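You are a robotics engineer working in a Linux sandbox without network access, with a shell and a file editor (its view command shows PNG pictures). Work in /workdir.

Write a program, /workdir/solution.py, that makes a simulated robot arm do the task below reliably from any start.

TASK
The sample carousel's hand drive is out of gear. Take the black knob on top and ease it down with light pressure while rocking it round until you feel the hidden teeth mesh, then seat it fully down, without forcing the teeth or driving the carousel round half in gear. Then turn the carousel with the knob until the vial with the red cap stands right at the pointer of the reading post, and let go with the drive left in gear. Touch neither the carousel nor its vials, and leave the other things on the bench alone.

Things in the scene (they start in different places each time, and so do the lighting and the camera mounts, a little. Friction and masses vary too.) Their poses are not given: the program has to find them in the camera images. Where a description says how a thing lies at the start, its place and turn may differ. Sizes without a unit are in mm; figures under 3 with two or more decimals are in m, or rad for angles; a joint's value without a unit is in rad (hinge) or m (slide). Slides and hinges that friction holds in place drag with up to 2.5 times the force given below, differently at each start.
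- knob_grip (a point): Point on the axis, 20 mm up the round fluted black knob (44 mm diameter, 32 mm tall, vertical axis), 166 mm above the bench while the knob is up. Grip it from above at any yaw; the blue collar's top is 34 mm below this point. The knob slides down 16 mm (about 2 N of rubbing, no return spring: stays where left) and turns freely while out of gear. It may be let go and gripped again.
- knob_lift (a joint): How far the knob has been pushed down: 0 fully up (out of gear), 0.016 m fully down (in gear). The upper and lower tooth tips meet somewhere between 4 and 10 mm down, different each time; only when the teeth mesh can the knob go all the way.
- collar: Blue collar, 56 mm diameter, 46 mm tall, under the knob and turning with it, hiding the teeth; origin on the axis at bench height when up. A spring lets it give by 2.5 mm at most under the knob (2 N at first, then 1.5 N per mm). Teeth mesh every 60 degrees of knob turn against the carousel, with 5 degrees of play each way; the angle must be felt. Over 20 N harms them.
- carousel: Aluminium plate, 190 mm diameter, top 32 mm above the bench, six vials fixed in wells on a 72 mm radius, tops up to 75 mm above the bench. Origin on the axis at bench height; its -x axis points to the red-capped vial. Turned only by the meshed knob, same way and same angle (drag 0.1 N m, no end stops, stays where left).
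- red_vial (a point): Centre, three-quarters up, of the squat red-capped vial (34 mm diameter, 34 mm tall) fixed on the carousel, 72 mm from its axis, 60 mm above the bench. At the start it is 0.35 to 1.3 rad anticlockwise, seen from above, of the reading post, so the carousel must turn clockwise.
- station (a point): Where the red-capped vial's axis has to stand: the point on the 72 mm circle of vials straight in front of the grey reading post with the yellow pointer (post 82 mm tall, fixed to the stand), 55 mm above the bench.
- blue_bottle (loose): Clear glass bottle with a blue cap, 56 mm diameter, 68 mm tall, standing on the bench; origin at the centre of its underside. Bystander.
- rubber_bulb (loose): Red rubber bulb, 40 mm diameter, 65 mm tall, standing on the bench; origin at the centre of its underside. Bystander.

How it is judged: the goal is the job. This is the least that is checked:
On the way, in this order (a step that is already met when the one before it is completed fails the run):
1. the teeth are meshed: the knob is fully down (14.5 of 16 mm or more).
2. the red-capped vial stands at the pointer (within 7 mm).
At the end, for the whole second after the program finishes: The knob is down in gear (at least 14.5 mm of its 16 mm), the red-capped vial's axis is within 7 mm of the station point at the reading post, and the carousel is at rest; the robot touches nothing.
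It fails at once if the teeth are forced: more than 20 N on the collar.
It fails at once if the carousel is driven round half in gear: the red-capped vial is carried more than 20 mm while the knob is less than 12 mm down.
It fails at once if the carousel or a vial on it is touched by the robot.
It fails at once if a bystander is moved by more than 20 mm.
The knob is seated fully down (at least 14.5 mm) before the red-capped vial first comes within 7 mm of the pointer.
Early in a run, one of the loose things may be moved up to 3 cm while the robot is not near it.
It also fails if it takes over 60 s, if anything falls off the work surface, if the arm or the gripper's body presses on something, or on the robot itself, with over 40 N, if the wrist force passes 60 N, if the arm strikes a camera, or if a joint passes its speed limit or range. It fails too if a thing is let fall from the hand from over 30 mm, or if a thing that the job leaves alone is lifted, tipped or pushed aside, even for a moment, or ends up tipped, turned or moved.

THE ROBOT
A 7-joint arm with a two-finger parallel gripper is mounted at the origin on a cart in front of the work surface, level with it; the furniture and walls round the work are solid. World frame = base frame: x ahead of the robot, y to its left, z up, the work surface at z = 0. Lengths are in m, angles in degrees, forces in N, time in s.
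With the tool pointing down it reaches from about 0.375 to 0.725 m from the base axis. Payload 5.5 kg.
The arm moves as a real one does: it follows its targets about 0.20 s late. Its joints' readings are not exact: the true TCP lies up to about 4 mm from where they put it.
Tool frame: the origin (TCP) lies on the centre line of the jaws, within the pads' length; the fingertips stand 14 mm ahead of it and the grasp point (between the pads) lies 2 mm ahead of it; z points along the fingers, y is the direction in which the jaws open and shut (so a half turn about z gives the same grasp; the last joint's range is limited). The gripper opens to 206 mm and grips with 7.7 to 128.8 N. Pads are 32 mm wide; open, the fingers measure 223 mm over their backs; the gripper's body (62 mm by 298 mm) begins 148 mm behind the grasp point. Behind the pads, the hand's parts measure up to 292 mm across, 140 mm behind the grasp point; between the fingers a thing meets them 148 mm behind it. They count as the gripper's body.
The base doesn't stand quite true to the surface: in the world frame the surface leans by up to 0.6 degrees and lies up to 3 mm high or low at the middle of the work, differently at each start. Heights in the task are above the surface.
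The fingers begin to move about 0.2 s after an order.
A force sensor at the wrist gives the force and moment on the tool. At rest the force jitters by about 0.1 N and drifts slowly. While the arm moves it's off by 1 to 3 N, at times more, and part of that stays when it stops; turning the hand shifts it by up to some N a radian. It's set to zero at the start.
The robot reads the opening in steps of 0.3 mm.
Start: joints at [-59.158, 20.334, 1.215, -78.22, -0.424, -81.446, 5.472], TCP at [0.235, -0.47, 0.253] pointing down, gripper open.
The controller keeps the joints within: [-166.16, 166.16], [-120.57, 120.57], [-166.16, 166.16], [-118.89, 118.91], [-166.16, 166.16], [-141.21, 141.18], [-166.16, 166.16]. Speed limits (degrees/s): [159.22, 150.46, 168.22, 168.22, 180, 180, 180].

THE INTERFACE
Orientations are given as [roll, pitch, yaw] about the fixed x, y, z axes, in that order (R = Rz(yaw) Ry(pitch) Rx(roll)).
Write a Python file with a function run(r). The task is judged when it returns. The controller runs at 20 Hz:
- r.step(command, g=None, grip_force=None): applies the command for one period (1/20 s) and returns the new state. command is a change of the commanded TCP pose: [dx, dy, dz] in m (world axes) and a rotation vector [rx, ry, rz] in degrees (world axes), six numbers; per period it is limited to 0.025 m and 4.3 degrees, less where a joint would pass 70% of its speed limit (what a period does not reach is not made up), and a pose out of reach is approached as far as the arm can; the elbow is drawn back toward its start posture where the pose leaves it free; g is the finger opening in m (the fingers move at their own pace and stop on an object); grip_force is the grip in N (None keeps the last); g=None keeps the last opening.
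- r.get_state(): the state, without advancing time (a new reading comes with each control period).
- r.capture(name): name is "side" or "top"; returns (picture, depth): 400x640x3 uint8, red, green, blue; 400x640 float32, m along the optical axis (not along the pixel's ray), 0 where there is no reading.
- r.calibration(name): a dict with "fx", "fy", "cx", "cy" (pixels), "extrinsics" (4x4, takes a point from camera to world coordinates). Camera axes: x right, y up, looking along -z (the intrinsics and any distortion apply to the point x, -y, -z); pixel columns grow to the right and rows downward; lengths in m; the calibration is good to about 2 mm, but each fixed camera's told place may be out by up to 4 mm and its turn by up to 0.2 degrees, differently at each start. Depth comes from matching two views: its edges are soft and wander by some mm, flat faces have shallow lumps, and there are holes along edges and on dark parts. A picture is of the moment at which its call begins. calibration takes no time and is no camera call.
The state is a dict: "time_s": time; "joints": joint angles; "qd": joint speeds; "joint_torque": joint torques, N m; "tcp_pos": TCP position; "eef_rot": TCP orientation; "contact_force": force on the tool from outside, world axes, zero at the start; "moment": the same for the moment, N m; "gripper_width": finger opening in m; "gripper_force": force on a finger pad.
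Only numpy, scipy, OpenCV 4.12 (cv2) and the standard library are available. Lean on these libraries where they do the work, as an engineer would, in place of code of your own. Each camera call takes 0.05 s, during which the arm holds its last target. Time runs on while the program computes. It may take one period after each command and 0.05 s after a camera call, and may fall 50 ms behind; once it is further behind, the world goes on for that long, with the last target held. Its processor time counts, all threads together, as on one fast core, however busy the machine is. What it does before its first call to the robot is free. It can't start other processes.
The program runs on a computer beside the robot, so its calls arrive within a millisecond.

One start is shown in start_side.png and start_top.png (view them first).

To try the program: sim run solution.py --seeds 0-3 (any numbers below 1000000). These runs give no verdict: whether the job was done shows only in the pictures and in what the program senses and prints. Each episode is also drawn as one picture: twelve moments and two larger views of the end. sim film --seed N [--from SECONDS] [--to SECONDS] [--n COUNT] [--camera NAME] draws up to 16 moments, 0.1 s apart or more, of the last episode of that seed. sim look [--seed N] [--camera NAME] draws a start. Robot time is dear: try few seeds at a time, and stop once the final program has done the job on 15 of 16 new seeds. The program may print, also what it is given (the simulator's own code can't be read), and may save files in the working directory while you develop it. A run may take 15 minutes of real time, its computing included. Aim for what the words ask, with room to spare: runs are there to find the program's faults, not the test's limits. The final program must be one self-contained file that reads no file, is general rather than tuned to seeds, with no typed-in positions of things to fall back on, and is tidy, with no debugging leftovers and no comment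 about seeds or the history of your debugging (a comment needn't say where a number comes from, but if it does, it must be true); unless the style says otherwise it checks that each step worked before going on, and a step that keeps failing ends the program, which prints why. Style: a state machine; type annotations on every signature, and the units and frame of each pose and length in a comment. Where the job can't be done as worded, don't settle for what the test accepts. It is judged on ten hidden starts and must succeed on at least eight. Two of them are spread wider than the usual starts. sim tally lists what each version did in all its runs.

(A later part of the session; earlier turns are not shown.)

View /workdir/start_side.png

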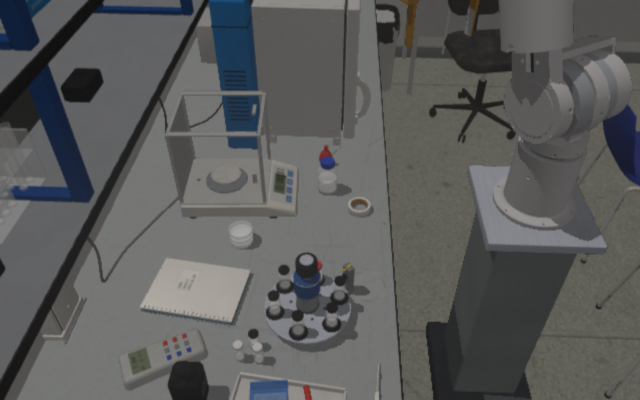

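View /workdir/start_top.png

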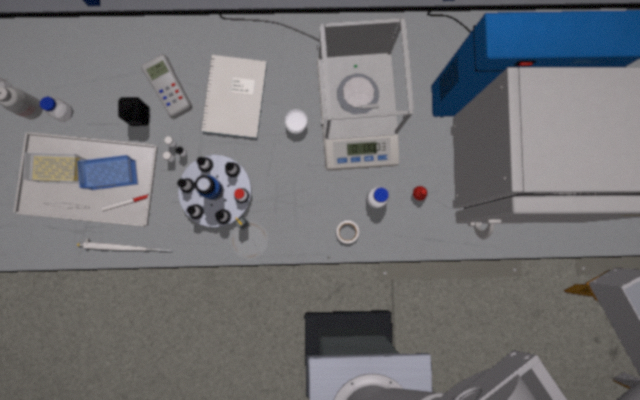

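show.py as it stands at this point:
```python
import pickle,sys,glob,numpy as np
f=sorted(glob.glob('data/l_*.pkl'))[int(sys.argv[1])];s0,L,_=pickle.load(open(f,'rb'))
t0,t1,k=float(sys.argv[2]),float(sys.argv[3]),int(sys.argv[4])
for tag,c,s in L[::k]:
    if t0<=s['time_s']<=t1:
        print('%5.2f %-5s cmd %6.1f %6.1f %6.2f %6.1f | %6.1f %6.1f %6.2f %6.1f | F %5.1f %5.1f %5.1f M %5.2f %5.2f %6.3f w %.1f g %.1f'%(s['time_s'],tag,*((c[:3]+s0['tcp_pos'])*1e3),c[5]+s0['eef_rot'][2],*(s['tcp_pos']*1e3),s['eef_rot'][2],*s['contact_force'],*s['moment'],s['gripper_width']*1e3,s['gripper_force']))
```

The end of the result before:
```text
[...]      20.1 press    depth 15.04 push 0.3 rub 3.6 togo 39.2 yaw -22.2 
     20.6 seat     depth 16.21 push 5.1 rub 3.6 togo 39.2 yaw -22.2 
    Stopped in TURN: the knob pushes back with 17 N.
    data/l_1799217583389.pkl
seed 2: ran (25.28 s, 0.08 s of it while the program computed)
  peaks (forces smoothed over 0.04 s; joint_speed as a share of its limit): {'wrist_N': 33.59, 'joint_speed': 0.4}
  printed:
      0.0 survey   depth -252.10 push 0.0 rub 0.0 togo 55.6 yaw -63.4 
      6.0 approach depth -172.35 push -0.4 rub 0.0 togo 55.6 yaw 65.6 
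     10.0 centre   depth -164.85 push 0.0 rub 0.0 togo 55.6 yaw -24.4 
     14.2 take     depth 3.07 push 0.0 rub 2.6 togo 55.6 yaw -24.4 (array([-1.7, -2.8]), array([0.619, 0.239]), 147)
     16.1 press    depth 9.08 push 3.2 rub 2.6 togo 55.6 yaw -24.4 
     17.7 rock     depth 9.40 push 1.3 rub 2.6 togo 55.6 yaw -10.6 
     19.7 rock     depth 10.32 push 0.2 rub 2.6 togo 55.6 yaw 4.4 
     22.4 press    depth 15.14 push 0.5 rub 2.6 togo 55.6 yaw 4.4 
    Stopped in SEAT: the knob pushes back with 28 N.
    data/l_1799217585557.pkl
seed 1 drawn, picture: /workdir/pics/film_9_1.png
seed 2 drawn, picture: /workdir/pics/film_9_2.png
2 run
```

```bash
cd /workdir; python show.py -2 19.8 23 1; echo; python show.py -1 7.5 23.6 2
```

```text
19.80 press cmd  526.3  360.0 153.33  -22.2 |  528.1  359.3 155.28  -22.2 | F   7.6   0.3   4.0 M -0.93 -1.52  0.023 w 43.4 g 40.1
19.85 press cmd  526.3  360.0 153.18  -22.2 |  528.1  359.3 154.98  -22.2 | F   7.3   0.6   3.9 M -0.88 -1.50  0.020 w 43.4 g 40.0
19.90 press cmd  526.3  360.0 153.03  -22.2 |  528.1  359.3 154.79  -22.2 | F   7.2   0.6   3.9 M -0.89 -1.49  0.026 w 43.4 g 40.1
19.95 press cmd  526.4  360.0 152.88  -22.2 |  528.1  359.3 154.66  -22.2 | F   7.2   0.6   4.0 M -0.90 -1.45  0.017 w 43.4 g 40.1
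20.00 press cmd  526.4  359.9 152.73  -22.2 |  528.1  359.3 154.54  -22.2 | F   7.0   0.7   4.0 M -0.91 -1.41  0.027 w 43.4 g 40.1
20.05 press cmd  526.4  359.9 152.58  -22.2 |  528.1  359.3 154.42  -22.2 | F   6.8   0.7   4.1 M -0.90 -1.37  0.013 w 43.4 g 40.1
20.10 seat  cmd  526.5  359.9 152.51  -22.2 |  528.1  359.3 154.27  -22.2 | F   6.7   0.8   3.9 M -0.90 -1.34  0.021 w 43.4 g 40.1
20.15 seat  cmd  526.5  359.9 152.43  -22.2 |  528.1  359.3 154.12  -22.2 | F   6.6   0.8   4.1 M -0.88 -1.32  0.019 w 43.4 g 40.1
20.20 seat  cmd  526.5  359.9 152.36  -22.2 |  528.1  359.3 153.97  -22.2 | F   6.6   1.0   4.2 M -0.86 -1.31  0.019 w 43.4 g 40.1
20.25 seat  cmd  526.6  359.9 152.28  -22.2 |  528.1  359.3 153.84  -22.2 | F   6.6   0.9   4.0 M -0.85 -1.29  0.021 w 43.4 g 40.1
20.30 seat  cmd  526.6  359.9 152.21  -22.2 |  528.1  359.3 153.74  -22.2 | F   6.4   0.9   3.8 M -0.84 -1.27  0.019 w 43.4 g 40.1
20.35 seat  cmd  526.6  359.8 152.13  -22.2 |  528.1  359.3 153.64  -22.2 | F   6.5   0.9   3.9 M -0.83 -1.23  0.018 w 43.4 g 40.1
20.40 seat  cmd  526.6  359.8 152.06  -22.2 |  528.2  359.3 153.56  -22.2 | F   6.2   0.9   3.9 M -0.83 -1.21  0.025 w 43.4 g 40.1
20.45 seat  cmd  526.7  359.8 151.98  -22.2 |  528.2  359.3 153.47  -22.2 | F   6.4   1.0   3.8 M -0.83 -1.19  0.018 w 43.4 g 40.1
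20.50 seat  cmd  526.7  359.8 151.91  -22.2 |  528.2  359.3 153.39  -22.2 | F   6.2   1.0   3.9 M -0.82 -1.17  0.018 w 43.4 g 40.1
20.55 seat  cmd  526.7  359.8 151.83  -22.2 |  528.2  359.3 153.32  -22.2 | F   6.1   0.9   4.0 M -0.81 -1.15  0.015 w 43.4 g 40.1
20.60 seat  cmd  526.7  359.8 151.76  -22.2 |  528.2  359.3 153.26  -22.2 | F   6.0   1.0   7.2 M -0.80 -1.14  0.022 w 43.4 g 40.1
20.65 seat  cmd  526.7  359.8 151.68  -22.2 |  528.2  359.3 153.24  -22.2 | F   6.0   0.9   8.9 M -0.82 -1.09  0.023 w 43.4 g 40.1
20.70 turn  cmd  526.8  359.8 151.68  -22.2 |  528.2  359.3 153.23  -22.2 | F   5.7   1.0   9.5 M -0.83 -1.00  0.019 w 43.4 g 40.1
20.75 turn  cmd  526.8  359.8 151.68  -22.3 |  528.2  359.3 153.22  -22.2 | F   5.5   0.9  10.1 M -0.85 -0.96  0.030 w 43.4 g 40.1
20.80 turn  cmd  526.8  359.7 151.69  -22.5 |  528.2  359.2 153.21  -22.2 | F   5.4   0.9  11.1 M -0.82 -0.93  0.048 w 43.4 g 40.1
20.85 turn  cmd  526.8  359.7 151.72  -22.8 |  528.2  359.2 153.19  -22.2 | F   5.4   1.0  12.3 M -0.77 -0.95  0.061 w 43.4 g 40.1
20.90 turn  cmd  526.8  359.7 151.76  -23.1 |  528.2  359.2 153.17  -22.2 | F   5.6   1.1  13.4 M -0.69 -0.99  0.060 w 43.4 g 40.1
20.95 turn  cmd  526.9  359.7 151.82  -23.5 |  528.2  359.2 153.16  -22.4 | F   5.8   1.6  14.7 M -0.56 -1.09  0.069 w 43.4 g 40.1
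21.00 turn  cmd  526.9  359.7 151.91  -23.9 |  528.2  359.2 153.13  -22.6 | F   6.4   2.5  16.6 M -0.38 -1.23  0.081 w 43.4 g 40.1
21.05 turn  cmd  526.9  359.7 152.01  -24.5 |  528.1  359.2 153.11  -22.8 | F   7.0   3.0  18.5 M -0.14 -1.43  0.086 w 43.4 g 40.1
21.10 turn  cmd  526.9  359.7 152.15  -25.1 |  528.1  359.1 153.08  -23.1 | F   7.9   3.8  20.7 M  0.11 -1.68  0.108 w 43.4 g 40.1
21.15 turn  cmd  526.9  359.7 152.15  -25.1 |  528.1  359.1 153.05  -23.5 | F   8.9   4.8  22.9 M  0.43 -1.98  0.152 w 43.4 g 40.1
21.20 turn  cmd  526.9  359.7 152.15  -25.1 |  528.0  359.1 153.04  -23.9 | F   9.5   5.7  23.7 M  0.67 -2.17  0.169 w 43.4 g 40.1
21.25 turn  cmd  526.9  359.7 152.15  -25.1 |  528.0  359.1 153.07  -24.3 | F   9.6   5.3  20.8 M  0.58 -2.18  0.165 w 43.4 g 40.1
21.30 turn  cmd  526.9  359.7 152.15  -25.1 |  528.1  359.1 153.07  -24.5 | F   9.4   5.3  21.2 M  0.47 -2.08  0.167 w 43.4 g 40.1
21.35 turn  cmd  526.9  359.7 152.15  -25.1 |  527.4  359.4 152.63  -24.7 | F   2.2   2.3   1.5 M  0.07 -0.15  0.035 w 48.8 g 0.0
21.40 turn  cmd  526.9  359.7 152.15  -25.1 |  526.9  359.8 152.09  -24.8 | F   1.2   1.9   0.7 M  0.05 -0.04  0.037 w 59.1 g 0.0
21.45 turn  cmd  526.9  359.7 152.15  -25.1 |  526.7  359.8 151.67  -24.8 | F   1.3   1.6   0.4 M -0.00 -0.02  0.041 w 69.1 g 0.0
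21.50 turn  cmd  526.9  359.7 152.15  -25.1 |  526.7  359.8 151.41  -24.9 | F   1.1   1.7   0.1 M -0.01 -0.02  0.031 w 72.9 g 0.0
21.55 turn  cmd  526.9  359.7 152.15  -25.1 |  526.6  359.7 151.27  -24.9 | F   1.2   1.9   0.2 M -0.01 -0.02  0.040 w 74.3 g 0.0
21.60 turn  cmd  526.9  359.7 152.15  -25.1 |  526.6  359.7 151.26  -25.0 | F   1.1   1.7   0.2 M -0.01 -0.02  0.041 w 74.8 g 0.0
21.65 turn  cmd  526.9  359.7 152.15  -25.1 |  526.6  359.8 151.25  -25.0 | F   1.3   1.8   0.2 M -0.01 -0.02  0.033 w 74.8 g 0.0
21.70 turn  cmd  526.9  359.7 152.15  -25.1 |  526.6  359.8 151.26  -25.0 | F   1.1   1.6   0.1 M -0.02 -0.01  0.037 w 75.1 g 0.0
21.75 turn  cmd  526.9  359.7 152.15  -25.1 |  526.7  359.8 151.37  -25.0 | F   1.3   1.8   0.2 M -0.00 -0.02  0.034 w 75.1 g 0.0
21.80 turn  cmd  526.9  359.7 153.91  -25.1 |  526.7  359.7 151.58  -25.0 | F   1.3   1.8   0.2 M -0.00 -0.01  0.042 w 75.1 g 0.0
21.85 turn  cmd  526.9  359.7 159.00  -25.1 |  526.7  359.7 151.84  -25.0 | F   1.4   1.8   0.2 M  0.01 -0.02  0.040 w 75.1 g 0.0
21.90 turn  cmd  526.9  359.7 166.93  -25.1 |  526.5  359.5 152.25  -25.0 | F   1.1   1.8  -0.2 M  0.02 -0.04  0.032 w 75.1 g 0.0
21.95 turn  cmd  526.9  359.7 176.92  -25.1 |  525.9  358.9 153.22  -25.1 | F   1.4   2.0  -1.1 M  0.03 -0.03  0.032 w 75.1 g 0.0
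22.00 turn  cmd  526.9  359.7 188.00  -25.1 |  525.0  357.9 155.33  -25.1 | F   0.9   1.7  -2.5 M  0.01 -0.01  0.041 w 75.1 g 0.0
22.05 turn  cmd  526.9  359.7 199.08  -25.1 |  524.3  356.9 159.66  -25.2 | F   1.6   0.6  -2.5 M -0.08 -0.03  0.030 w 75.1 g 0.0
22.10 turn  cmd  526.9  359.7 209.07  -25.1 |  523.9  357.0 166.68  -25.2 | F   1.5   1.4  -1.9 M -0.08 -0.05  0.041 w 75.1 g 0.0
22.15 turn  cmd  526.9  359.7 217.00  -25.1 |  523.6  358.2 175.78  -25.1 | F   1.4   1.9  -1.8 M -0.01 -0.01  0.038 w 75.1 g 0.0
22.20 turn  cmd  526.9  359.7 222.10  -25.1 |  523.9  359.7 186.05  -25.1 | F   1.2   1.8  -0.1 M  0.02 -0.00  0.029 w 75.1 g 0.0
22.25 turn  cmd  526.9  359.7 223.85  -25.1 |  524.6  361.0 196.40  -25.0 | F   2.1   2.0   0.8 M  0.02 -0.02  0.033 w 75.1 g 0.0
22.30 turn  cmd  526.9  359.7 223.85  -25.1 |  525.6  362.1 205.66  -25.0 | F   1.8   1.9   1.9 M  0.01 -0.03  0.035 w 75.1 g 0.0
22.35 turn  cmd  526.9  359.7 223.85  -25.1 |  526.5  363.0 212.93  -25.0 | F   0.8   1.7   2.5 M  0.04 -0.02  0.028 w 75.1 g 0.0
22.40 turn  cmd  526.9  359.7 223.85  -25.1 |  527.2  363.2 217.76  -25.0 | F   1.3   2.4   1.9 M  0.04 -0.05  0.030 w 75.1 g 0.0
22.45 turn  cmd  526.9  359.7 223.85  -25.1 |  527.3  362.6 220.31  -25.0 | F   1.7   1.9   1.4 M  0.03 -0.05  0.039 w 75.1 g 0.0
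22.50 turn  cmd  526.9  359.7 223.85  -25.1 |  526.7  361.6 221.21  -25.0 | F   0.7   1.4   0.5 M -0.03  0.00  0.041 w 75.1 g 0.0
22.55 turn  cmd  526.9  359.7 223.85  -25.1 |  526.2  360.6 221.57  -25.0 | F   1.0   1.6  -0.1 M -0.02  0.01  0.032 w 75.1 g 0.0

 7.53 centr cmd  618.4  239.4 166.03   65.6 |  617.4  240.3 165.86   65.7 | F  -5.0   5.0  -1.6 M  0.96  0.98 -0.020 w 43.9 g 8.0
 7.63 centr cmd  618.4  239.4 166.03   65.6 |  617.4  240.3 165.86   65.7 | F  -4.8   5.0  -2.0 M  0.96  0.89 -0.014 w 43.9 g 8.0
 7.73 centr cmd  618.4  239.4 166.03   65.6 |  618.2  239.1 166.20   65.6 | F  -1.2   1.2  -0.2 M -0.06 -0.03  0.016 w 59.6 g 0.0
 7.83 centr cmd  618.4  239.4 166.03   65.4 |  618.7  238.7 166.51   65.6 | F  -1.2   1.3  -0.0 M -0.05 -0.02  0.017 w 72.9 g 0.0
 7.93 centr cmd  618.4  239.4 166.03   64.1 |  618.7  238.8 166.54   65.5 | F  -1.3   1.4  -0.0 M -0.04 -0.02  0.009 w 74.8 g 0.0
 8.03 centr cmd  618.4  239.4 166.03   61.4 |  618.6  239.0 166.44   65.0 | F  -1.3   1.6   0.1 M -0.03 -0.02  0.017 w 75.1 g 0.0
 8.13 centr cmd  618.4  239.4 166.03   57.5 |  618.6  239.1 166.40   63.3 | F  -1.2   1.5   0.2 M -0.04 -0.02  0.018 w 75.1 g 0.0
 8.23 centr cmd  618.4  239.4 166.03   52.4 |  618.8  239.2 166.42   60.5 | F  -1.2   1.4   0.1 M -0.04 -0.02  0.013 w 75.1 g 0.0
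 8.33 centr cmd  618.4  239.4 166.03   46.4 |  618.9  239.3 166.43   56.5 | F  -0.9   1.5   0.2 M -0.04 -0.01  0.018 w 75.1 g 0.0
 8.43 centr cmd  618.4  239.4 166.03   39.6 |  619.2  239.5 166.43   51.5 | F  -0.5   1.0  -0.3 M -0.04 -0.01  0.008 w 75.1 g 0.0
 8.53 centr cmd  618.4  239.4 166.03   32.3 |  619.5  239.6 166.43   45.5 | F  -0.1   1.7   0.1 M -0.04 -0.01  0.003 w 75.1 g 0.0
 8.63 centr cmd  618.4  239.4 166.03   24.5 |  619.9  239.9 166.42   38.8 | F  -0.3   1.0  -0.4 M -0.04 -0.00  0.009 w 75.1 g 0.0
 8.73 centr cmd  618.4  239.4 166.03   16.7 |  620.4  240.1 166.43   31.6 | F   0.4   1.0  -1.1 M -0.04  0.00  0.003 w 75.1 g 0.0
 8.83 centr cmd  618.4  239.4 166.03    9.0 |  620.9  240.3 166.43   24.0 | F  -0.9   0.8   0.2 M -0.05  0.00  0.008 w 75.1 g 0.0
 8.93 centr cmd  618.4  239.4 166.03    1.6 |  621.5  240.6 166.43   16.3 | F  -0.7   1.5  -0.3 M -0.04  0.01 -0.005 w 75.1 g 0.0
 9.03 centr cmd  618.4  239.4 166.03   -5.2 |  621.9  240.8 166.43    8.7 | F  -0.4   1.2  -0.2 M -0.02 -0.01 -0.009 w 75.1 g 0.0
 9.13 centr cmd  618.4  239.4 166.03  -11.2 |  621.8  240.7 166.44    1.5 | F  -0.1   0.2  -0.7 M -0.04  0.02 -0.009 w 75.1 g 0.0
 9.23 centr cmd  618.4  239.4 166.03  -16.3 |  621.9  240.6 166.44   -5.1 | F   0.3   1.4  -0.5 M -0.03  0.01 -0.006 w 75.1 g 0.0
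 9.33 centr cmd  618.4  239.4 166.03  -20.2 |  621.9  240.6 166.44  -10.9 | F   0.4   0.8   0.1 M -0.03  0.02 -0.011 w 75.1 g 0.0
 9.43 centr cmd  618.4  239.4 166.03  -22.9 |  621.9  240.6 166.43  -15.8 | F   0.7   1.2   0.5 M -0.03  0.02 -0.014 w 75.1 g 0.0
 9.53 centr cmd  618.4  239.4 166.03  -24.2 |  621.9  240.5 166.43  -19.6 | F   0.1   0.4  -0.3 M -0.02  0.01 -0.012 w 75.1 g 0.0
 9.63 centr cmd  618.4  239.4 166.03  -24.4 |  621.9  240.5 166.43  -22.1 | F   0.0   0.4  -0.1 M -0.02  0.02 -0.012 w 75.1 g 0.0
 9.73 centr cmd  618.4  239.4 166.03  -24.4 |  621.5  240.3 166.43  -23.5 | F   0.3   0.3  -0.1 M -0.02  0.01 -0.004 w 75.1 g 0.0
 9.83 centr cmd  618.4  239.4 166.03  -24.4 |  620.2  241.1 166.19  -24.1 | F   0.0   0.4  -0.1 M -0.03  0.04 -0.006 w 75.1 g 0.0
 9.93 centr cmd  618.4  239.4 166.03  -24.4 |  619.7  242.8 165.48  -24.2 | F   0.1   0.6   0.0 M  0.03 -0.01 -0.002 w 75.1 g 0.0
10.03 take  cmd  618.4  239.4 166.03  -24.4 |  618.8  242.6 164.40  -24.2 | F  -0.0   1.2   0.0 M  0.02  0.00 -0.007 w 75.1 g 0.0
10.13 take  cmd  618.4  239.4 166.03  -24.4 |  618.3  240.9 164.57  -24.3 | F   0.2   0.3  -0.3 M -0.03  0.01  0.002 w 75.1 g 0.0
10.23 take  cmd  618.4  239.4 166.03  -24.4 |  618.5  239.5 165.58  -24.4 | F  -0.0   0.2   0.1 M -0.04 -0.00 -0.002 w 75.1 g 0.0
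10.33 take  cmd  618.4  239.4 166.03  -24.4 |  618.7  239.1 166.35  -24.4 | F   0.3   0.5  -0.1 M -0.02 -0.01 -0.004 w 75.1 g 0.0
10.43 take  cmd  618.4  239.4 166.03  -24.4 |  618.6  239.1 166.55  -24.4 | F   0.2   0.6  -0.0 M -0.02 -0.01 -0.004 w 75.1 g 0.0
10.53 take  cmd  618.4  239.4 166.03  -24.4 |  618.3  239.0 166.44  -24.4 | F   0.1   0.7  -0.3 M -0.01 -0.00 -0.005 w 75.1 g 0.0
10.63 take  cmd  618.4  239.4 166.03  -24.4 |  618.1  238.9 166.36  -24.4 | F   0.1   0.5  -0.5 M -0.03 -0.01 -0.003 w 69.4 g 0.0
10.73 take  cmd  618.4  239.4 166.03  -24.4 |  617.9  238.7 166.38  -24.4 | F  -4.8  -7.0   3.0 M -2.78  1.47  0.023 w 47.2 g 5.8
10.83 take  cmd  618.4  239.4 166.03  -24.4 |  617.4  236.5 166.12  -24.5 | F  -3.4  -4.6   2.3 M -1.25  0.86  0.013 w 43.9 g 8.0
10.93 take  cmd  618.4  239.4 166.03  -24.4 |  617.3  236.7 166.20  -24.5 | F  -2.4  -5.9  -3.0 M -1.74  0.67  0.021 w 43.9 g 8.0
11.03 take  cmd  618.4  239.4 166.03  -24.4 |  617.3  236.7 166.14  -24.5 | F  -1.5  -5.8  -0.9 M -1.65  0.41  0.007 w 43.9 g 8.0
11.13 take  cmd  618.4  239.3 166.03  -24.4 |  617.2  236.7 166.18  -24.5 | F  -0.5  -5.3  -2.5 M -1.50  0.10  0.010 w 43.9 g 8.0
11.23 take  cmd  618.4  239.2 166.03  -24.4 |  617.1  236.6 166.19  -24.5 | F   0.7  -4.5  -3.1 M -1.27 -0.30 -0.005 w 43.9 g 8.0
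11.33 take  cmd  618.4  239.2 166.03  -24.4 |  617.0  236.6 166.21  -24.5 | F   1.7  -4.1  -4.1 M -1.12 -0.63 -0.010 w 43.9 g 8.0
11.43 take  cmd  618.4  239.1 166.03  -24.4 |  616.9  236.6 166.22  -24.5 | F   2.8  -4.0  -5.0 M -1.11 -0.94 -0.014 w 43.9 g 8.0
11.53 take  cmd  618.4  239.1 166.03  -24.4 |  616.9  236.6 166.27  -24.5 | F   3.7  -3.8  -5.1 M -0.84 -1.29 -0.011 w 43.4 g 40.0
11.63 take  cmd  618.5  239.1 166.03  -24.4 |  616.9  236.6 166.33  -24.5 | F   3.8  -3.5  -5.1 M -0.76 -1.37 -0.019 w 43.4 g 40.1
11.73 take  cmd  618.6  239.1 166.03  -24.4 |  616.9  236.6 166.33  -24.4 | F   3.0  -3.7  -4.5 M -0.83 -1.05 -0.008 w 43.4 g 40.0
11.83 take  cmd  618.6  239.0 166.33  -24.4 |  616.9  236.6 166.33  -24.4 | F   3.0  -3.7  -4.4 M -0.82 -1.05 -0.017 w 43.4 g 40.0
11.93 take  cmd  618.6  239.0 166.63  -24.4 |  617.0  236.6 166.36  -24.4 | F   2.5  -4.0  -5.0 M -0.96 -0.87 -0.006 w 43.4 g 40.0
12.03 take  cmd  618.7  239.0 166.93  -24.4 |  617.1  236.7 166.50  -24.4 | F   1.1  -4.9  -5.0 M -1.27 -0.41 -0.003 w 43.4 g 40.0
12.13 take  cmd  618.7  238.9 167.23  -24.4 |  617.2  236.7 166.66  -24.4 | F  -0.5  -5.3  -5.3 M -1.49  0.06 -0.007 w 43.4 g 40.0
12.23 take  cmd  618.7  238.8 167.53  -24.4 |  617.3  236.7 166.83  -24.4 | F  -1.6  -5.8  -5.1 M -1.67  0.45  0.002 w 43.4 g 40.0
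12.33 take  cmd  618.6  238.8 167.83  -24.4 |  617.4  236.7 167.01  -24.4 | F  -2.9  -6.1  -5.2 M -1.84  0.85  0.003 w 43.4 g 40.0
12.43 take  cmd  618.6  238.7 167.83  -24.4 |  617.4  236.7 167.06  -24.4 | F  -2.7  -6.2  -8.6 M -1.80  0.73  0.006 w 43.4 g 40.0
12.53 take  cmd  618.6  238.6 167.53  -24.4 |  617.3  236.7 167.08  -24.4 | F  -2.3  -5.9 -10.2 M -1.72  0.61 -0.001 w 43.4 g 40.0
12.63 take  cmd  618.6  238.5 167.23  -24.4 |  617.2  236.7 167.06  -24.4 | F  -1.0  -5.1  -9.2 M -1.39  0.20 -0.006 w 43.4 g 40.0
12.73 take  cmd  618.6  238.4 166.93  -24.4 |  617.1  236.6 167.04  -24.4 | F   0.8  -4.0  -8.4 M -1.02 -0.35 -0.006 w 43.4 g 40.0
12.83 take  cmd  618.6  238.4 166.63  -24.4 |  617.0  236.6 167.07  -24.4 | F   1.6  -4.0  -9.3 M -1.08 -0.67 -0.007 w 43.4 g 40.0
12.93 take  cmd  618.6  238.4 166.33  -24.4 |  617.2  236.6 167.00  -24.4 | F  -0.4  -4.8  -5.1 M -1.33 -0.01 -0.009 w 43.4 g 40.0
13.03 take  cmd  618.6  238.3 166.03  -24.4 |  617.2  236.6 166.98  -24.4 | F  -0.9  -4.7  -2.6 M -1.37  0.21 -0.011 w 43.4 g 40.0
13.13 take  cmd  618.6  238.2 165.73  -24.4 |  617.3  236.6 166.92  -24.4 | F  -1.7  -4.6   0.5 M -1.36  0.43  0.001 w 43.4 g 40.0
13.23 take  cmd  618.6  238.2 165.43  -24.4 |  617.3  236.6 166.86  -24.4 | F  -2.3  -4.5   2.6 M -1.34  0.63 -0.002 w 43.4 g 40.0
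13.33 take  cmd  618.6  238.1 165.13  -24.4 |  617.3  236.6 166.69  -24.4 | F  -2.4  -4.4   2.6 M -1.34  0.67 -0.009 w 43.4 g 40.0
13.43 take  cmd  618.6  238.1 164.83  -24.4 |  617.3  236.6 166.37  -24.4 | F  -2.4  -4.3   2.7 M -1.28  0.64 -0.006 w 43.4 g 40.0
13.53 take  cmd  618.6  238.0 164.53  -24.4 |  617.3  236.6 166.05  -24.4 | F  -2.4  -4.0   2.7 M -1.23  0.62 -0.005 w 43.4 g 40.0
13.63 take  cmd  618.5  238.0 164.23  -24.4 |  617.3  236.6 165.75  -24.4 | F  -2.1  -4.0   2.7 M -1.20  0.62 -0.007 w 43.4 g 40.0
13.73 take  cmd  618.5  237.9 163.93  -24.4 |  617.3  236.6 165.45  -24.4 | F  -2.5  -4.0   2.7 M -1.27  0.73 -0.003 w 43.4 g 40.0
13.83 take  cmd  618.5  237.9 163.63  -24.4 |  617.3  236.6 165.10  -24.4 | F  -2.3  -3.9   2.8 M -1.19  0.67 -0.004 w 43.4 g 40.0
13.93 take  cmd  618.5  237.8 163.33  -24.4 |  617.3  236.6 164.79  -24.4 | F  -2.4  -4.0   2.6 M -1.25  0.75 -0.005 w 43.4 g 40.0
14.03 take  cmd  618.5  237.8 163.03  -24.4 |  617.3  236.5 164.46  -24.4 | F  -2.5  -3.8   2.5 M -1.18  0.73 -0.003 w 43.4 g 40.0
14.13 take  cmd  618.5  237.7 162.73  -24.4 |  617.3  236.5 164.15  -24.4 | F  -2.5  -3.6   2.7 M -1.18  0.76 -0.011 w 43.4 g 40.0
14.23 press cmd  618.4  237.7 162.43  -24.4 |  617.3  236.5 163.82  -24.4 | F  -2.6  -3.6   2.6 M -1.17  0.78 -0.001 w 43.4 g 40.0
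14.33 press cmd  618.4  237.6 162.13  -24.4 |  617.3  236.5 163.51  -24.4 | F  -2.6  -3.3   2.6 M -1.17  0.80 -0.012 w 43.4 g 40.0
14.43 press cmd  618.4  237.6 161.83  -24.4 |  617.3  236.5 163.18  -24.4 | F  -2.8  -3.5   2.6 M -1.16  0.83 -0.010 w 43.4 g 40.0
14.53 press cmd  618.4  237.5 161.53  -24.4 |  617.3  236.5 162.87  -24.4 | F  -3.0  -3.5   2.5 M -1.19  0.87 -0.006 w 43.4 g 40.0
14.63 press cmd  618.3  237.5 161.23  -24.4 |  617.3  236.5 162.54  -24.4 | F  -2.8  -3.3   2.9 M -1.14  0.86 -0.011 w 43.4 g 40.0
14.73 press cmd  618.3  237.5 160.93  -24.4 |  617.4  236.5 162.23  -24.4 | F  -3.1  -3.3   2.8 M -1.17  0.94 -0.001 w 43.4 g 40.0
14.83 press cmd  618.3  237.4 160.63  -24.4 |  617.3  236.5 161.90  -24.4 | F  -3.0  -3.2   2.7 M -1.11  0.88 -0.010 w 43.4 g 40.0
14.93 press cmd  618.2  237.4 160.33  -24.4 |  617.3  236.5 161.59  -24.4 | F  -3.1  -3.1   2.6 M -1.11  0.94 -0.008 w 43.4 g 40.0
15.03 press cmd  618.2  237.3 160.03  -24.4 |  617.4  236.5 161.28  -24.4 | F  -3.4  -3.3   2.8 M -1.17  1.00 -0.010 w 43.4 g 40.0
15.13 press cmd  618.2  237.3 159.73  -24.4 |  617.3  236.5 160.94  -24.4 | F  -3.4  -3.0   2.9 M -1.12  0.97 -0.012 w 43.4 g 40.0
15.23 press cmd  618.1  237.2 159.43  -24.4 |  617.3  236.5 160.63  -24.4 | F  -3.5  -3.1   2.8 M -1.16  1.03 -0.011 w 43.4 g 40.0
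15.33 press cmd  618.1  237.2 159.13  -24.4 |  617.4  236.5 160.31  -24.4 | F  -3.5  -2.8   2.9 M -1.11  1.01 -0.015 w 43.4 g 40.0
15.43 press cmd  618.1  237.2 158.83  -24.4 |  617.4  236.5 160.01  -24.4 | F  -3.5  -3.0   2.9 M -1.15  1.08 -0.012 w 43.4 g 40.0
15.53 press cmd  618.0  237.1 158.53  -24.4 |  617.3  236.5 159.68  -24.4 | F  -3.5  -2.8   2.9 M -1.09  1.03 -0.016 w 43.4 g 40.0
15.63 press cmd  618.0  237.1 158.23  -24.4 |  617.4  236.5 159.37  -24.4 | F  -3.7  -2.7   3.0 M -1.10  1.11 -0.016 w 43.4 g 40.0
15.73 press cmd  617.9  237.0 157.93  -24.4 |  617.3  236.5 159.05  -24.4 | F  -3.5  -2.8   3.1 M -1.10  1.08 -0.010 w 43.4 g 40.0
15.83 press cmd  617.9  237.0 157.63  -24.4 |  617.3  236.5 158.73  -24.4 | F  -3.6  -2.6   3.0 M -1.08  1.09 -0.009 w 43.4 g 40.0
15.93 press cmd  617.9  236.9 157.33  -24.4 |  617.4  236.5 158.42  -24.4 | F  -3.8  -2.4   3.0 M -1.07  1.16 -0.015 w 43.4 g 40.0
16.03 press cmd  617.8  236.9 157.03  -24.4 |  617.4  236.4 158.11  -24.4 | F  -3.8  -2.6   3.1 M -1.07  1.14 -0.013 w 43.4 g 40.0
16.13 rock  cmd  617.8  236.9 156.87  -23.8 |  617.4  236.4 157.91  -24.4 | F  -4.5  -2.4   5.8 M -1.04  1.34 -0.009 w 43.4 g 40.0
16.23 rock  cmd  617.7  236.8 156.87  -22.6 |  617.4  236.4 157.76  -24.3 | F  -4.3  -2.3   6.2 M -0.93  1.37 -0.038 w 43.4 g 40.0
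16.33 rock  cmd  617.6  236.8 156.88  -21.4 |  617.4  236.4 157.66  -23.6 | F  -4.0  -2.1   6.3 M -0.94  1.29 -0.042 w 43.4 g 40.0
16.43 rock  cmd  617.6  236.8 156.89  -20.2 |  617.4  236.5 157.64  -22.6 | F  -3.8  -2.1   5.9 M -0.95  1.20 -0.038 w 43.4 g 40.0
16.53 rock  cmd  617.5  236.7 156.88  -19.0 |  617.4  236.5 157.64  -21.4 | F  -3.6  -2.2   5.4 M -0.90  1.12 -0.032 w 43.4 g 40.0
16.63 rock  cmd  617.5  236.7 156.87  -17.8 |  617.4  236.5 157.65  -20.3 | F  -3.7  -1.5   5.3 M -0.83  1.06 -0.046 w 43.4 g 40.0
16.73 rock  cmd  617.5  236.7 156.85  -16.6 |  617.4  236.5 157.65  -19.1 | F  -3.4  -1.8   5.3 M -0.79  1.01 -0.041 w 43.4 g 40.0
16.83 rock  cmd  617.4  236.7 156.83  -15.4 |  617.4  236.5 157.65  -17.9 | F  -3.1  -1.5   5.4 M -0.75  0.96 -0.046 w 43.4 g 40.0
16.93 rock  cmd  617.4  236.7 156.81  -14.2 |  617.4  236.6 157.64  -16.7 | F  -3.1  -1.6   5.6 M -0.71  0.93 -0.047 w 43.4 g 40.0
17.03 rock  cmd  617.3  236.6 156.79  -13.0 |  617.4  236.6 157.64  -15.5 | F  -2.4  -1.2   5.0 M -0.67  0.88 -0.053 w 43.4 g 40.0
17.13 rock  cmd  617.3  236.6 156.77  -11.8 |  617.4  236.6 157.64  -14.3 | F  -2.9  -0.8   5.1 M -0.63  0.84 -0.049 w 43.4 g 40.0
17.23 rock  cmd  617.3  236.6 156.75  -11.8 |  617.4  236.7 157.64  -13.1 | F  -2.5  -0.4   5.3 M -0.60  0.81 -0.056 w 43.4 g 40.0
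17.33 rock  cmd  617.3  236.6 156.74  -13.0 |  617.3  236.7 157.63  -12.3 | F  -2.2  -0.9   5.7 M -0.76  0.68 -0.046 w 43.4 g 40.0
17.43 rock  cmd  617.3  236.6 156.73  -14.2 |  617.4  236.7 157.64  -12.4 | F  -2.3  -1.1   5.4 M -0.76  0.70  0.031 w 43.4 g 40.0
17.53 rock  cmd  617.2  236.6 156.71  -13.0 |  617.4  236.7 157.63  -13.0 | F  -2.3  -0.5   5.4 M -0.61  0.75  0.060 w 43.4 g 40.0
17.63 rock  cmd  617.2  236.6 156.69  -11.8 |  617.5  236.5 157.65  -13.2 | F  -3.8   2.9   4.4 M  0.61  1.15  0.061 w 43.4 g 40.0
17.73 rock  cmd  617.2  236.6 156.64  -10.6 |  617.6  236.4 157.65  -12.6 | F  -5.3   3.6   4.0 M  0.83  1.55 -0.052 w 43.4 g 40.0
17.83 press cmd  617.1  236.6 156.34  -10.6 |  617.6  236.4 157.66  -11.7 | F  -5.5   3.8   4.3 M  0.78  1.65 -0.042 w 43.4 g 40.0
17.93 press cmd  617.0  236.6 156.04  -10.6 |  617.7  236.4 157.63  -11.1 | F  -6.2   3.3   5.8 M  0.71  1.81 -0.041 w 43.4 g 40.0
18.03 rock  cmd  616.9  236.7 156.04   -9.4 |  617.6  236.4 157.42  -10.8 | F  -5.9   3.0   6.7 M  0.65  1.73 -0.052 w 43.4 g 40.0
18.13 rock  cmd  616.8  236.7 156.06   -8.2 |  617.6  236.5 157.13  -10.2 | F  -4.8   3.8   6.8 M  0.80  1.46 -0.059 w 43.4 g 40.0
18.23 rock  cmd  616.8  236.7 156.10   -7.0 |  617.5  236.5 156.82   -9.3 | F  -3.1   3.4   7.2 M  0.75  1.05 -0.063 w 43.4 g 40.0
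18.33 rock  cmd  616.7  236.7 156.14   -5.8 |  617.3  236.8 156.83   -8.2 | F  -0.8   0.2   4.3 M -0.35  0.30 -0.070 w 43.4 g 40.0
18.43 rock  cmd  616.7  236.7 156.09   -4.6 |  617.3  236.8 156.81   -7.0 | F  -0.4   0.5   5.6 M -0.29  0.16 -0.074 w 43.4 g 40.0
18.53 rock  cmd  616.7  236.7 156.08   -3.4 |  617.2  236.9 156.81   -5.8 | F  -0.1   0.4   5.2 M -0.38  0.07 -0.074 w 43.4 g 40.0
18.63 rock  cmd  616.7  236.7 156.06   -2.2 |  617.2  236.9 156.80   -4.6 | F  -0.3   0.8   5.4 M -0.24  0.10 -0.073 w 43.4 g 40.0
18.73 rock  cmd  616.7  236.7 156.05   -1.0 |  617.3  236.9 156.81   -3.4 | F  -0.2   1.0   5.7 M -0.19  0.13 -0.072 w 43.4 g 40.0
18.83 rock  cmd  616.7  236.7 156.04   -2.2 |  617.3  236.9 156.79   -2.3 | F  -0.0   0.9   5.8 M -0.26  0.09 -0.062 w 43.4 g 40.0
18.93 rock  cmd  616.7  236.7 156.04   -3.4 |  617.2  236.9 156.80   -2.0 | F  -0.0   0.6   6.0 M -0.33  0.03 -0.068 w 43.4 g 40.0
19.03 rock  cmd  616.7  236.7 156.04   -3.4 |  617.2  236.9 156.80   -2.4 | F  -0.3   0.9   5.8 M -0.29  0.04  0.016 w 43.4 g 40.0
19.13 rock  cmd  616.7  236.7 156.01   -2.2 |  617.4  236.5 156.82   -2.9 | F  -2.5   7.8   4.4 M  2.05  0.75  0.044 w 43.4 g 40.0
19.23 rock  cmd  616.7  236.9 155.97   -1.0 |  617.4  236.5 156.81   -2.8 | F  -2.4   8.3   5.1 M  2.19  0.68 -0.033 w 43.4 g 40.0
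19.33 rock  cmd  616.7  237.0 155.95    0.2 |  617.4  236.5 156.81   -2.0 | F  -2.2   8.4   5.0 M  2.23  0.64 -0.072 w 43.4 g 40.0
19.43 rock  cmd  616.7  237.1 155.91    1.4 |  617.4  236.5 156.81   -1.0 | F  -2.1   8.5   4.5 M  2.27  0.60 -0.073 w 43.4 g 40.0
19.53 rock  cmd  616.7  237.2 155.87    2.6 |  617.4  236.5 156.80    0.1 | F  -1.7   6.7   5.0 M  1.73  0.51 -0.074 w 43.4 g 40.0
19.63 rock  cmd  616.7  237.3 155.87    3.8 |  617.4  237.0 156.78    1.3 | F  -1.7   0.5   6.0 M -0.22  0.49 -0.059 w 43.4 g 40.0
19.73 press cmd  616.7  237.3 155.72    4.4 |  617.3  237.2 156.57    2.6 | F  -1.0  -0.2   3.5 M -0.50  0.22  0.001 w 43.4 g 40.0
19.83 press cmd  616.7  237.3 155.42    4.4 |  617.1  237.2 156.16    3.6 | F   2.0   0.2   2.8 M -0.33 -0.62 -0.013 w 43.4 g 40.0
19.93 press cmd  616.7  237.3 155.12    4.4 |  617.1  237.2 156.02    4.1 | F   1.6   0.2   2.5 M -0.42 -0.47 -0.021 w 43.4 g 40.0
20.03 press cmd  616.7  237.3 154.82    4.4 |  617.1  237.2 155.96    4.3 | F   1.2   0.1   2.8 M -0.46 -0.40 -0.024 w 43.4 g 40.0
20.13 press cmd  616.7  237.3 154.52    4.4 |  617.2  237.3 155.91    4.4 | F   0.6  -0.4   2.6 M -0.64 -0.22 -0.018 w 43.4 g 40.0
20.23 press cmd  616.7  237.2 154.22    4.4 |  617.4  237.1 155.89    4.5 | F  -1.4   2.8   2.3 M  0.38  0.41 -0.024 w 43.4 g 40.0
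20.33 press cmd  616.7  237.3 153.92    4.4 |  617.5  236.7 155.85    4.4 | F  -3.8   7.0   2.7 M  1.80  1.08  0.019 w 43.4 g 40.0
20.43 press cmd  616.6  237.4 153.62    4.4 |  617.6  236.6 155.84    4.3 | F  -4.8   8.8   2.7 M  2.27  1.37  0.016 w 43.4 g 40.0
20.53 press cmd  616.6  237.5 153.32    4.4 |  617.6  236.6 155.86    4.4 | F  -4.8   8.0   1.2 M  1.98  1.38  0.003 w 43.4 g 40.0
20.63 press cmd  616.5  237.6 153.02    4.4 |  617.6  236.7 155.89    4.4 | F  -4.9   7.6   0.1 M  1.82  1.40  0.000 w 43.4 g 40.0
20.73 press cmd  616.4  237.7 152.72    4.4 |  617.6  236.7 155.84    4.4 | F  -4.9   7.4   2.6 M  1.83  1.41  0.011 w 43.4 g 40.0
20.83 press cmd  616.4  237.8 152.42    4.4 |  617.6  236.7 155.84    4.4 | F  -5.0   7.0   2.5 M  1.70  1.45  0.018 w 43.4 g 40.0
20.93 press cmd  616.3  237.9 152.12    4.4 |  617.6  236.7 155.82    4.4 | F  -5.0   6.8   2.7 M  1.60  1.47  0.027 w 43.4 g 40.0
21.03 press cmd  616.2  238.0 151.82    4.4 |  617.6  236.7 155.77    4.3 | F  -5.0   6.6   2.7 M  1.52  1.47  0.024 w 43.4 g 40.0
21.13 press cmd  616.2  238.0 151.52    4.4 |  617.6  236.7 155.71    4.3 | F  -5.1   6.3   2.8 M  1.43  1.46  0.028 w 43.4 g 40.0
21.23 press cmd  616.1  238.1 151.22    4.4 |  617.6  236.8 155.64    4.3 | F  -5.1   6.2   2.7 M  1.36  1.46  0.026 w 43.4 g 40.0
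21.33 press cmd  616.0  238.2 150.92    4.4 |  617.6  236.8 155.57    4.3 | F  -5.0   6.0   2.9 M  1.28  1.45  0.028 w 43.4 g 40.0
21.43 press cmd  616.0  238.2 150.62    4.4 |  617.6  236.8 155.49    4.3 | F  -4.9   5.7   2.7 M  1.22  1.45  0.029 w 43.4 g 40.0
21.53 press cmd  615.9  238.3 150.32    4.4 |  617.6  236.8 155.40    4.3 | F  -4.8   5.5   2.8 M  1.15  1.44  0.025 w 43.4 g 40.0
21.63 press cmd  615.8  238.3 150.02    4.4 |  617.6  236.8 155.24    4.3 | F  -4.9   5.4   2.8 M  1.13  1.41  0.026 w 43.4 g 40.0
21.73 press cmd  615.8  238.4 149.72    4.4 |  617.6  236.8 154.81    4.3 | F  -4.4   5.3   3.0 M  1.10  1.31  0.022 w 43.4 g 40.0
21.83 press cmd  615.7  238.4 149.42    4.4 |  617.5  236.8 154.42    4.3 | F  -4.0   4.9   2.8 M  1.07  1.24  0.023 w 43.4 g 40.0
21.93 press cmd  615.7  238.4 149.12    4.4 |  617.5  236.8 154.13    4.3 | F  -3.9   4.8   2.9 M  1.04  1.20  0.027 w 43.4 g 40.0
22.03 press cmd  615.6  238.5 148.82    4.4 |  617.5  236.8 153.86    4.3 | F  -3.7   4.7   2.9 M  1.00  1.16  0.027 w 43.4 g 40.0
22.13 press cmd  615.6  238.5 148.52    4.4 |  617.5  236.8 153.57    4.3 | F  -3.6   4.6   3.1 M  0.97  1.12  0.024 w 43.4 g 40.0
22.23 press cmd  615.5  238.6 148.22    4.4 |  617.5  236.9 153.28    4.3 | F  -3.5   4.6   3.0 M  0.94  1.08  0.028 w 43.4 g 40.0
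22.33 press cmd  615.5  238.6 147.92    4.4 |  617.5  236.9 152.96    4.3 | F  -3.2   4.3   3.2 M  0.82  1.01  0.033 w 43.4 g 40.0
22.43 press cmd  615.5  238.6 147.62    4.4 |  617.3  237.0 151.92    4.3 | F  -2.0   3.4   3.1 M  0.66  0.57  0.020 w 43.4 g 40.0
22.53 seat  cmd  615.4  238.6 147.47    4.4 |  617.3  237.0 150.55    4.3 | F  -1.4   2.9  30.4 M  0.67  0.48 -0.002 w 43.4 g 40.0
22.63 seat  cmd  615.4  238.6 147.47    4.4 |  617.3  237.0 150.49    4.3 | F  -2.2   3.4  33.9 M  0.89  0.66 -0.018 w 43.4 g 40.0
22.73 seat  cmd  615.4  238.6 147.47    4.4 |  617.3  237.1 150.51    4.4 | F  -2.1   3.1  32.0 M  0.82  0.66 -0.020 w 43.4 g 40.0
22.83 seat  cmd  615.4  238.6 147.47    4.4 |  616.7  237.1 149.52    4.4 | F  -0.3   1.3   0.3 M -0.00 -0.02 -0.006 w 59.1 g 0.0
22.93 seat  cmd  615.4  238.6 147.47    4.4 |  616.2  237.1 148.56    4.3 | F  -0.1   0.9  -0.1 M -0.03  0.01 -0.003 w 72.9 g 0.0
23.03 seat  cmd  615.4  238.6 147.47    4.4 |  615.8  237.4 148.00    4.4 | F  -0.2   1.0   0.1 M -0.03  0.00 -0.006 w 74.8 g 0.0
23.13 seat  cmd  615.4  238.6 147.47    4.4 |  615.5  237.7 147.75    4.4 | F  -0.3   1.0   0.3 M -0.03  0.00  0.000 w 75.1 g 0.0
23.23 seat  cmd  615.4  238.6 149.27    4.4 |  615.3  237.9 147.64    4.4 | F  -0.1   1.1   0.3 M -0.03 -0.00 -0.006 w 75.1 g 0.0
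23.33 seat  cmd  615.4  238.6 162.63    4.4 |  615.2  238.1 147.62    4.4 | F  -0.2   1.1   0.3 M -0.03 -0.00  0.000 w 75.1 g 0.0
23.43 seat  cmd  615.4  238.6 184.25    4.4 |  614.1  237.2 149.69    4.4 | F   0.4   1.3  -1.6 M  0.01 -0.04  0.000 w 75.1 g 0.0
23.53 seat  cmd  615.4  238.6 205.86    4.4 |  612.1  235.5 160.91    4.3 | F  -0.1   0.1  -2.3 M -0.11  0.01 -0.005 w 75.1 g 0.0
```

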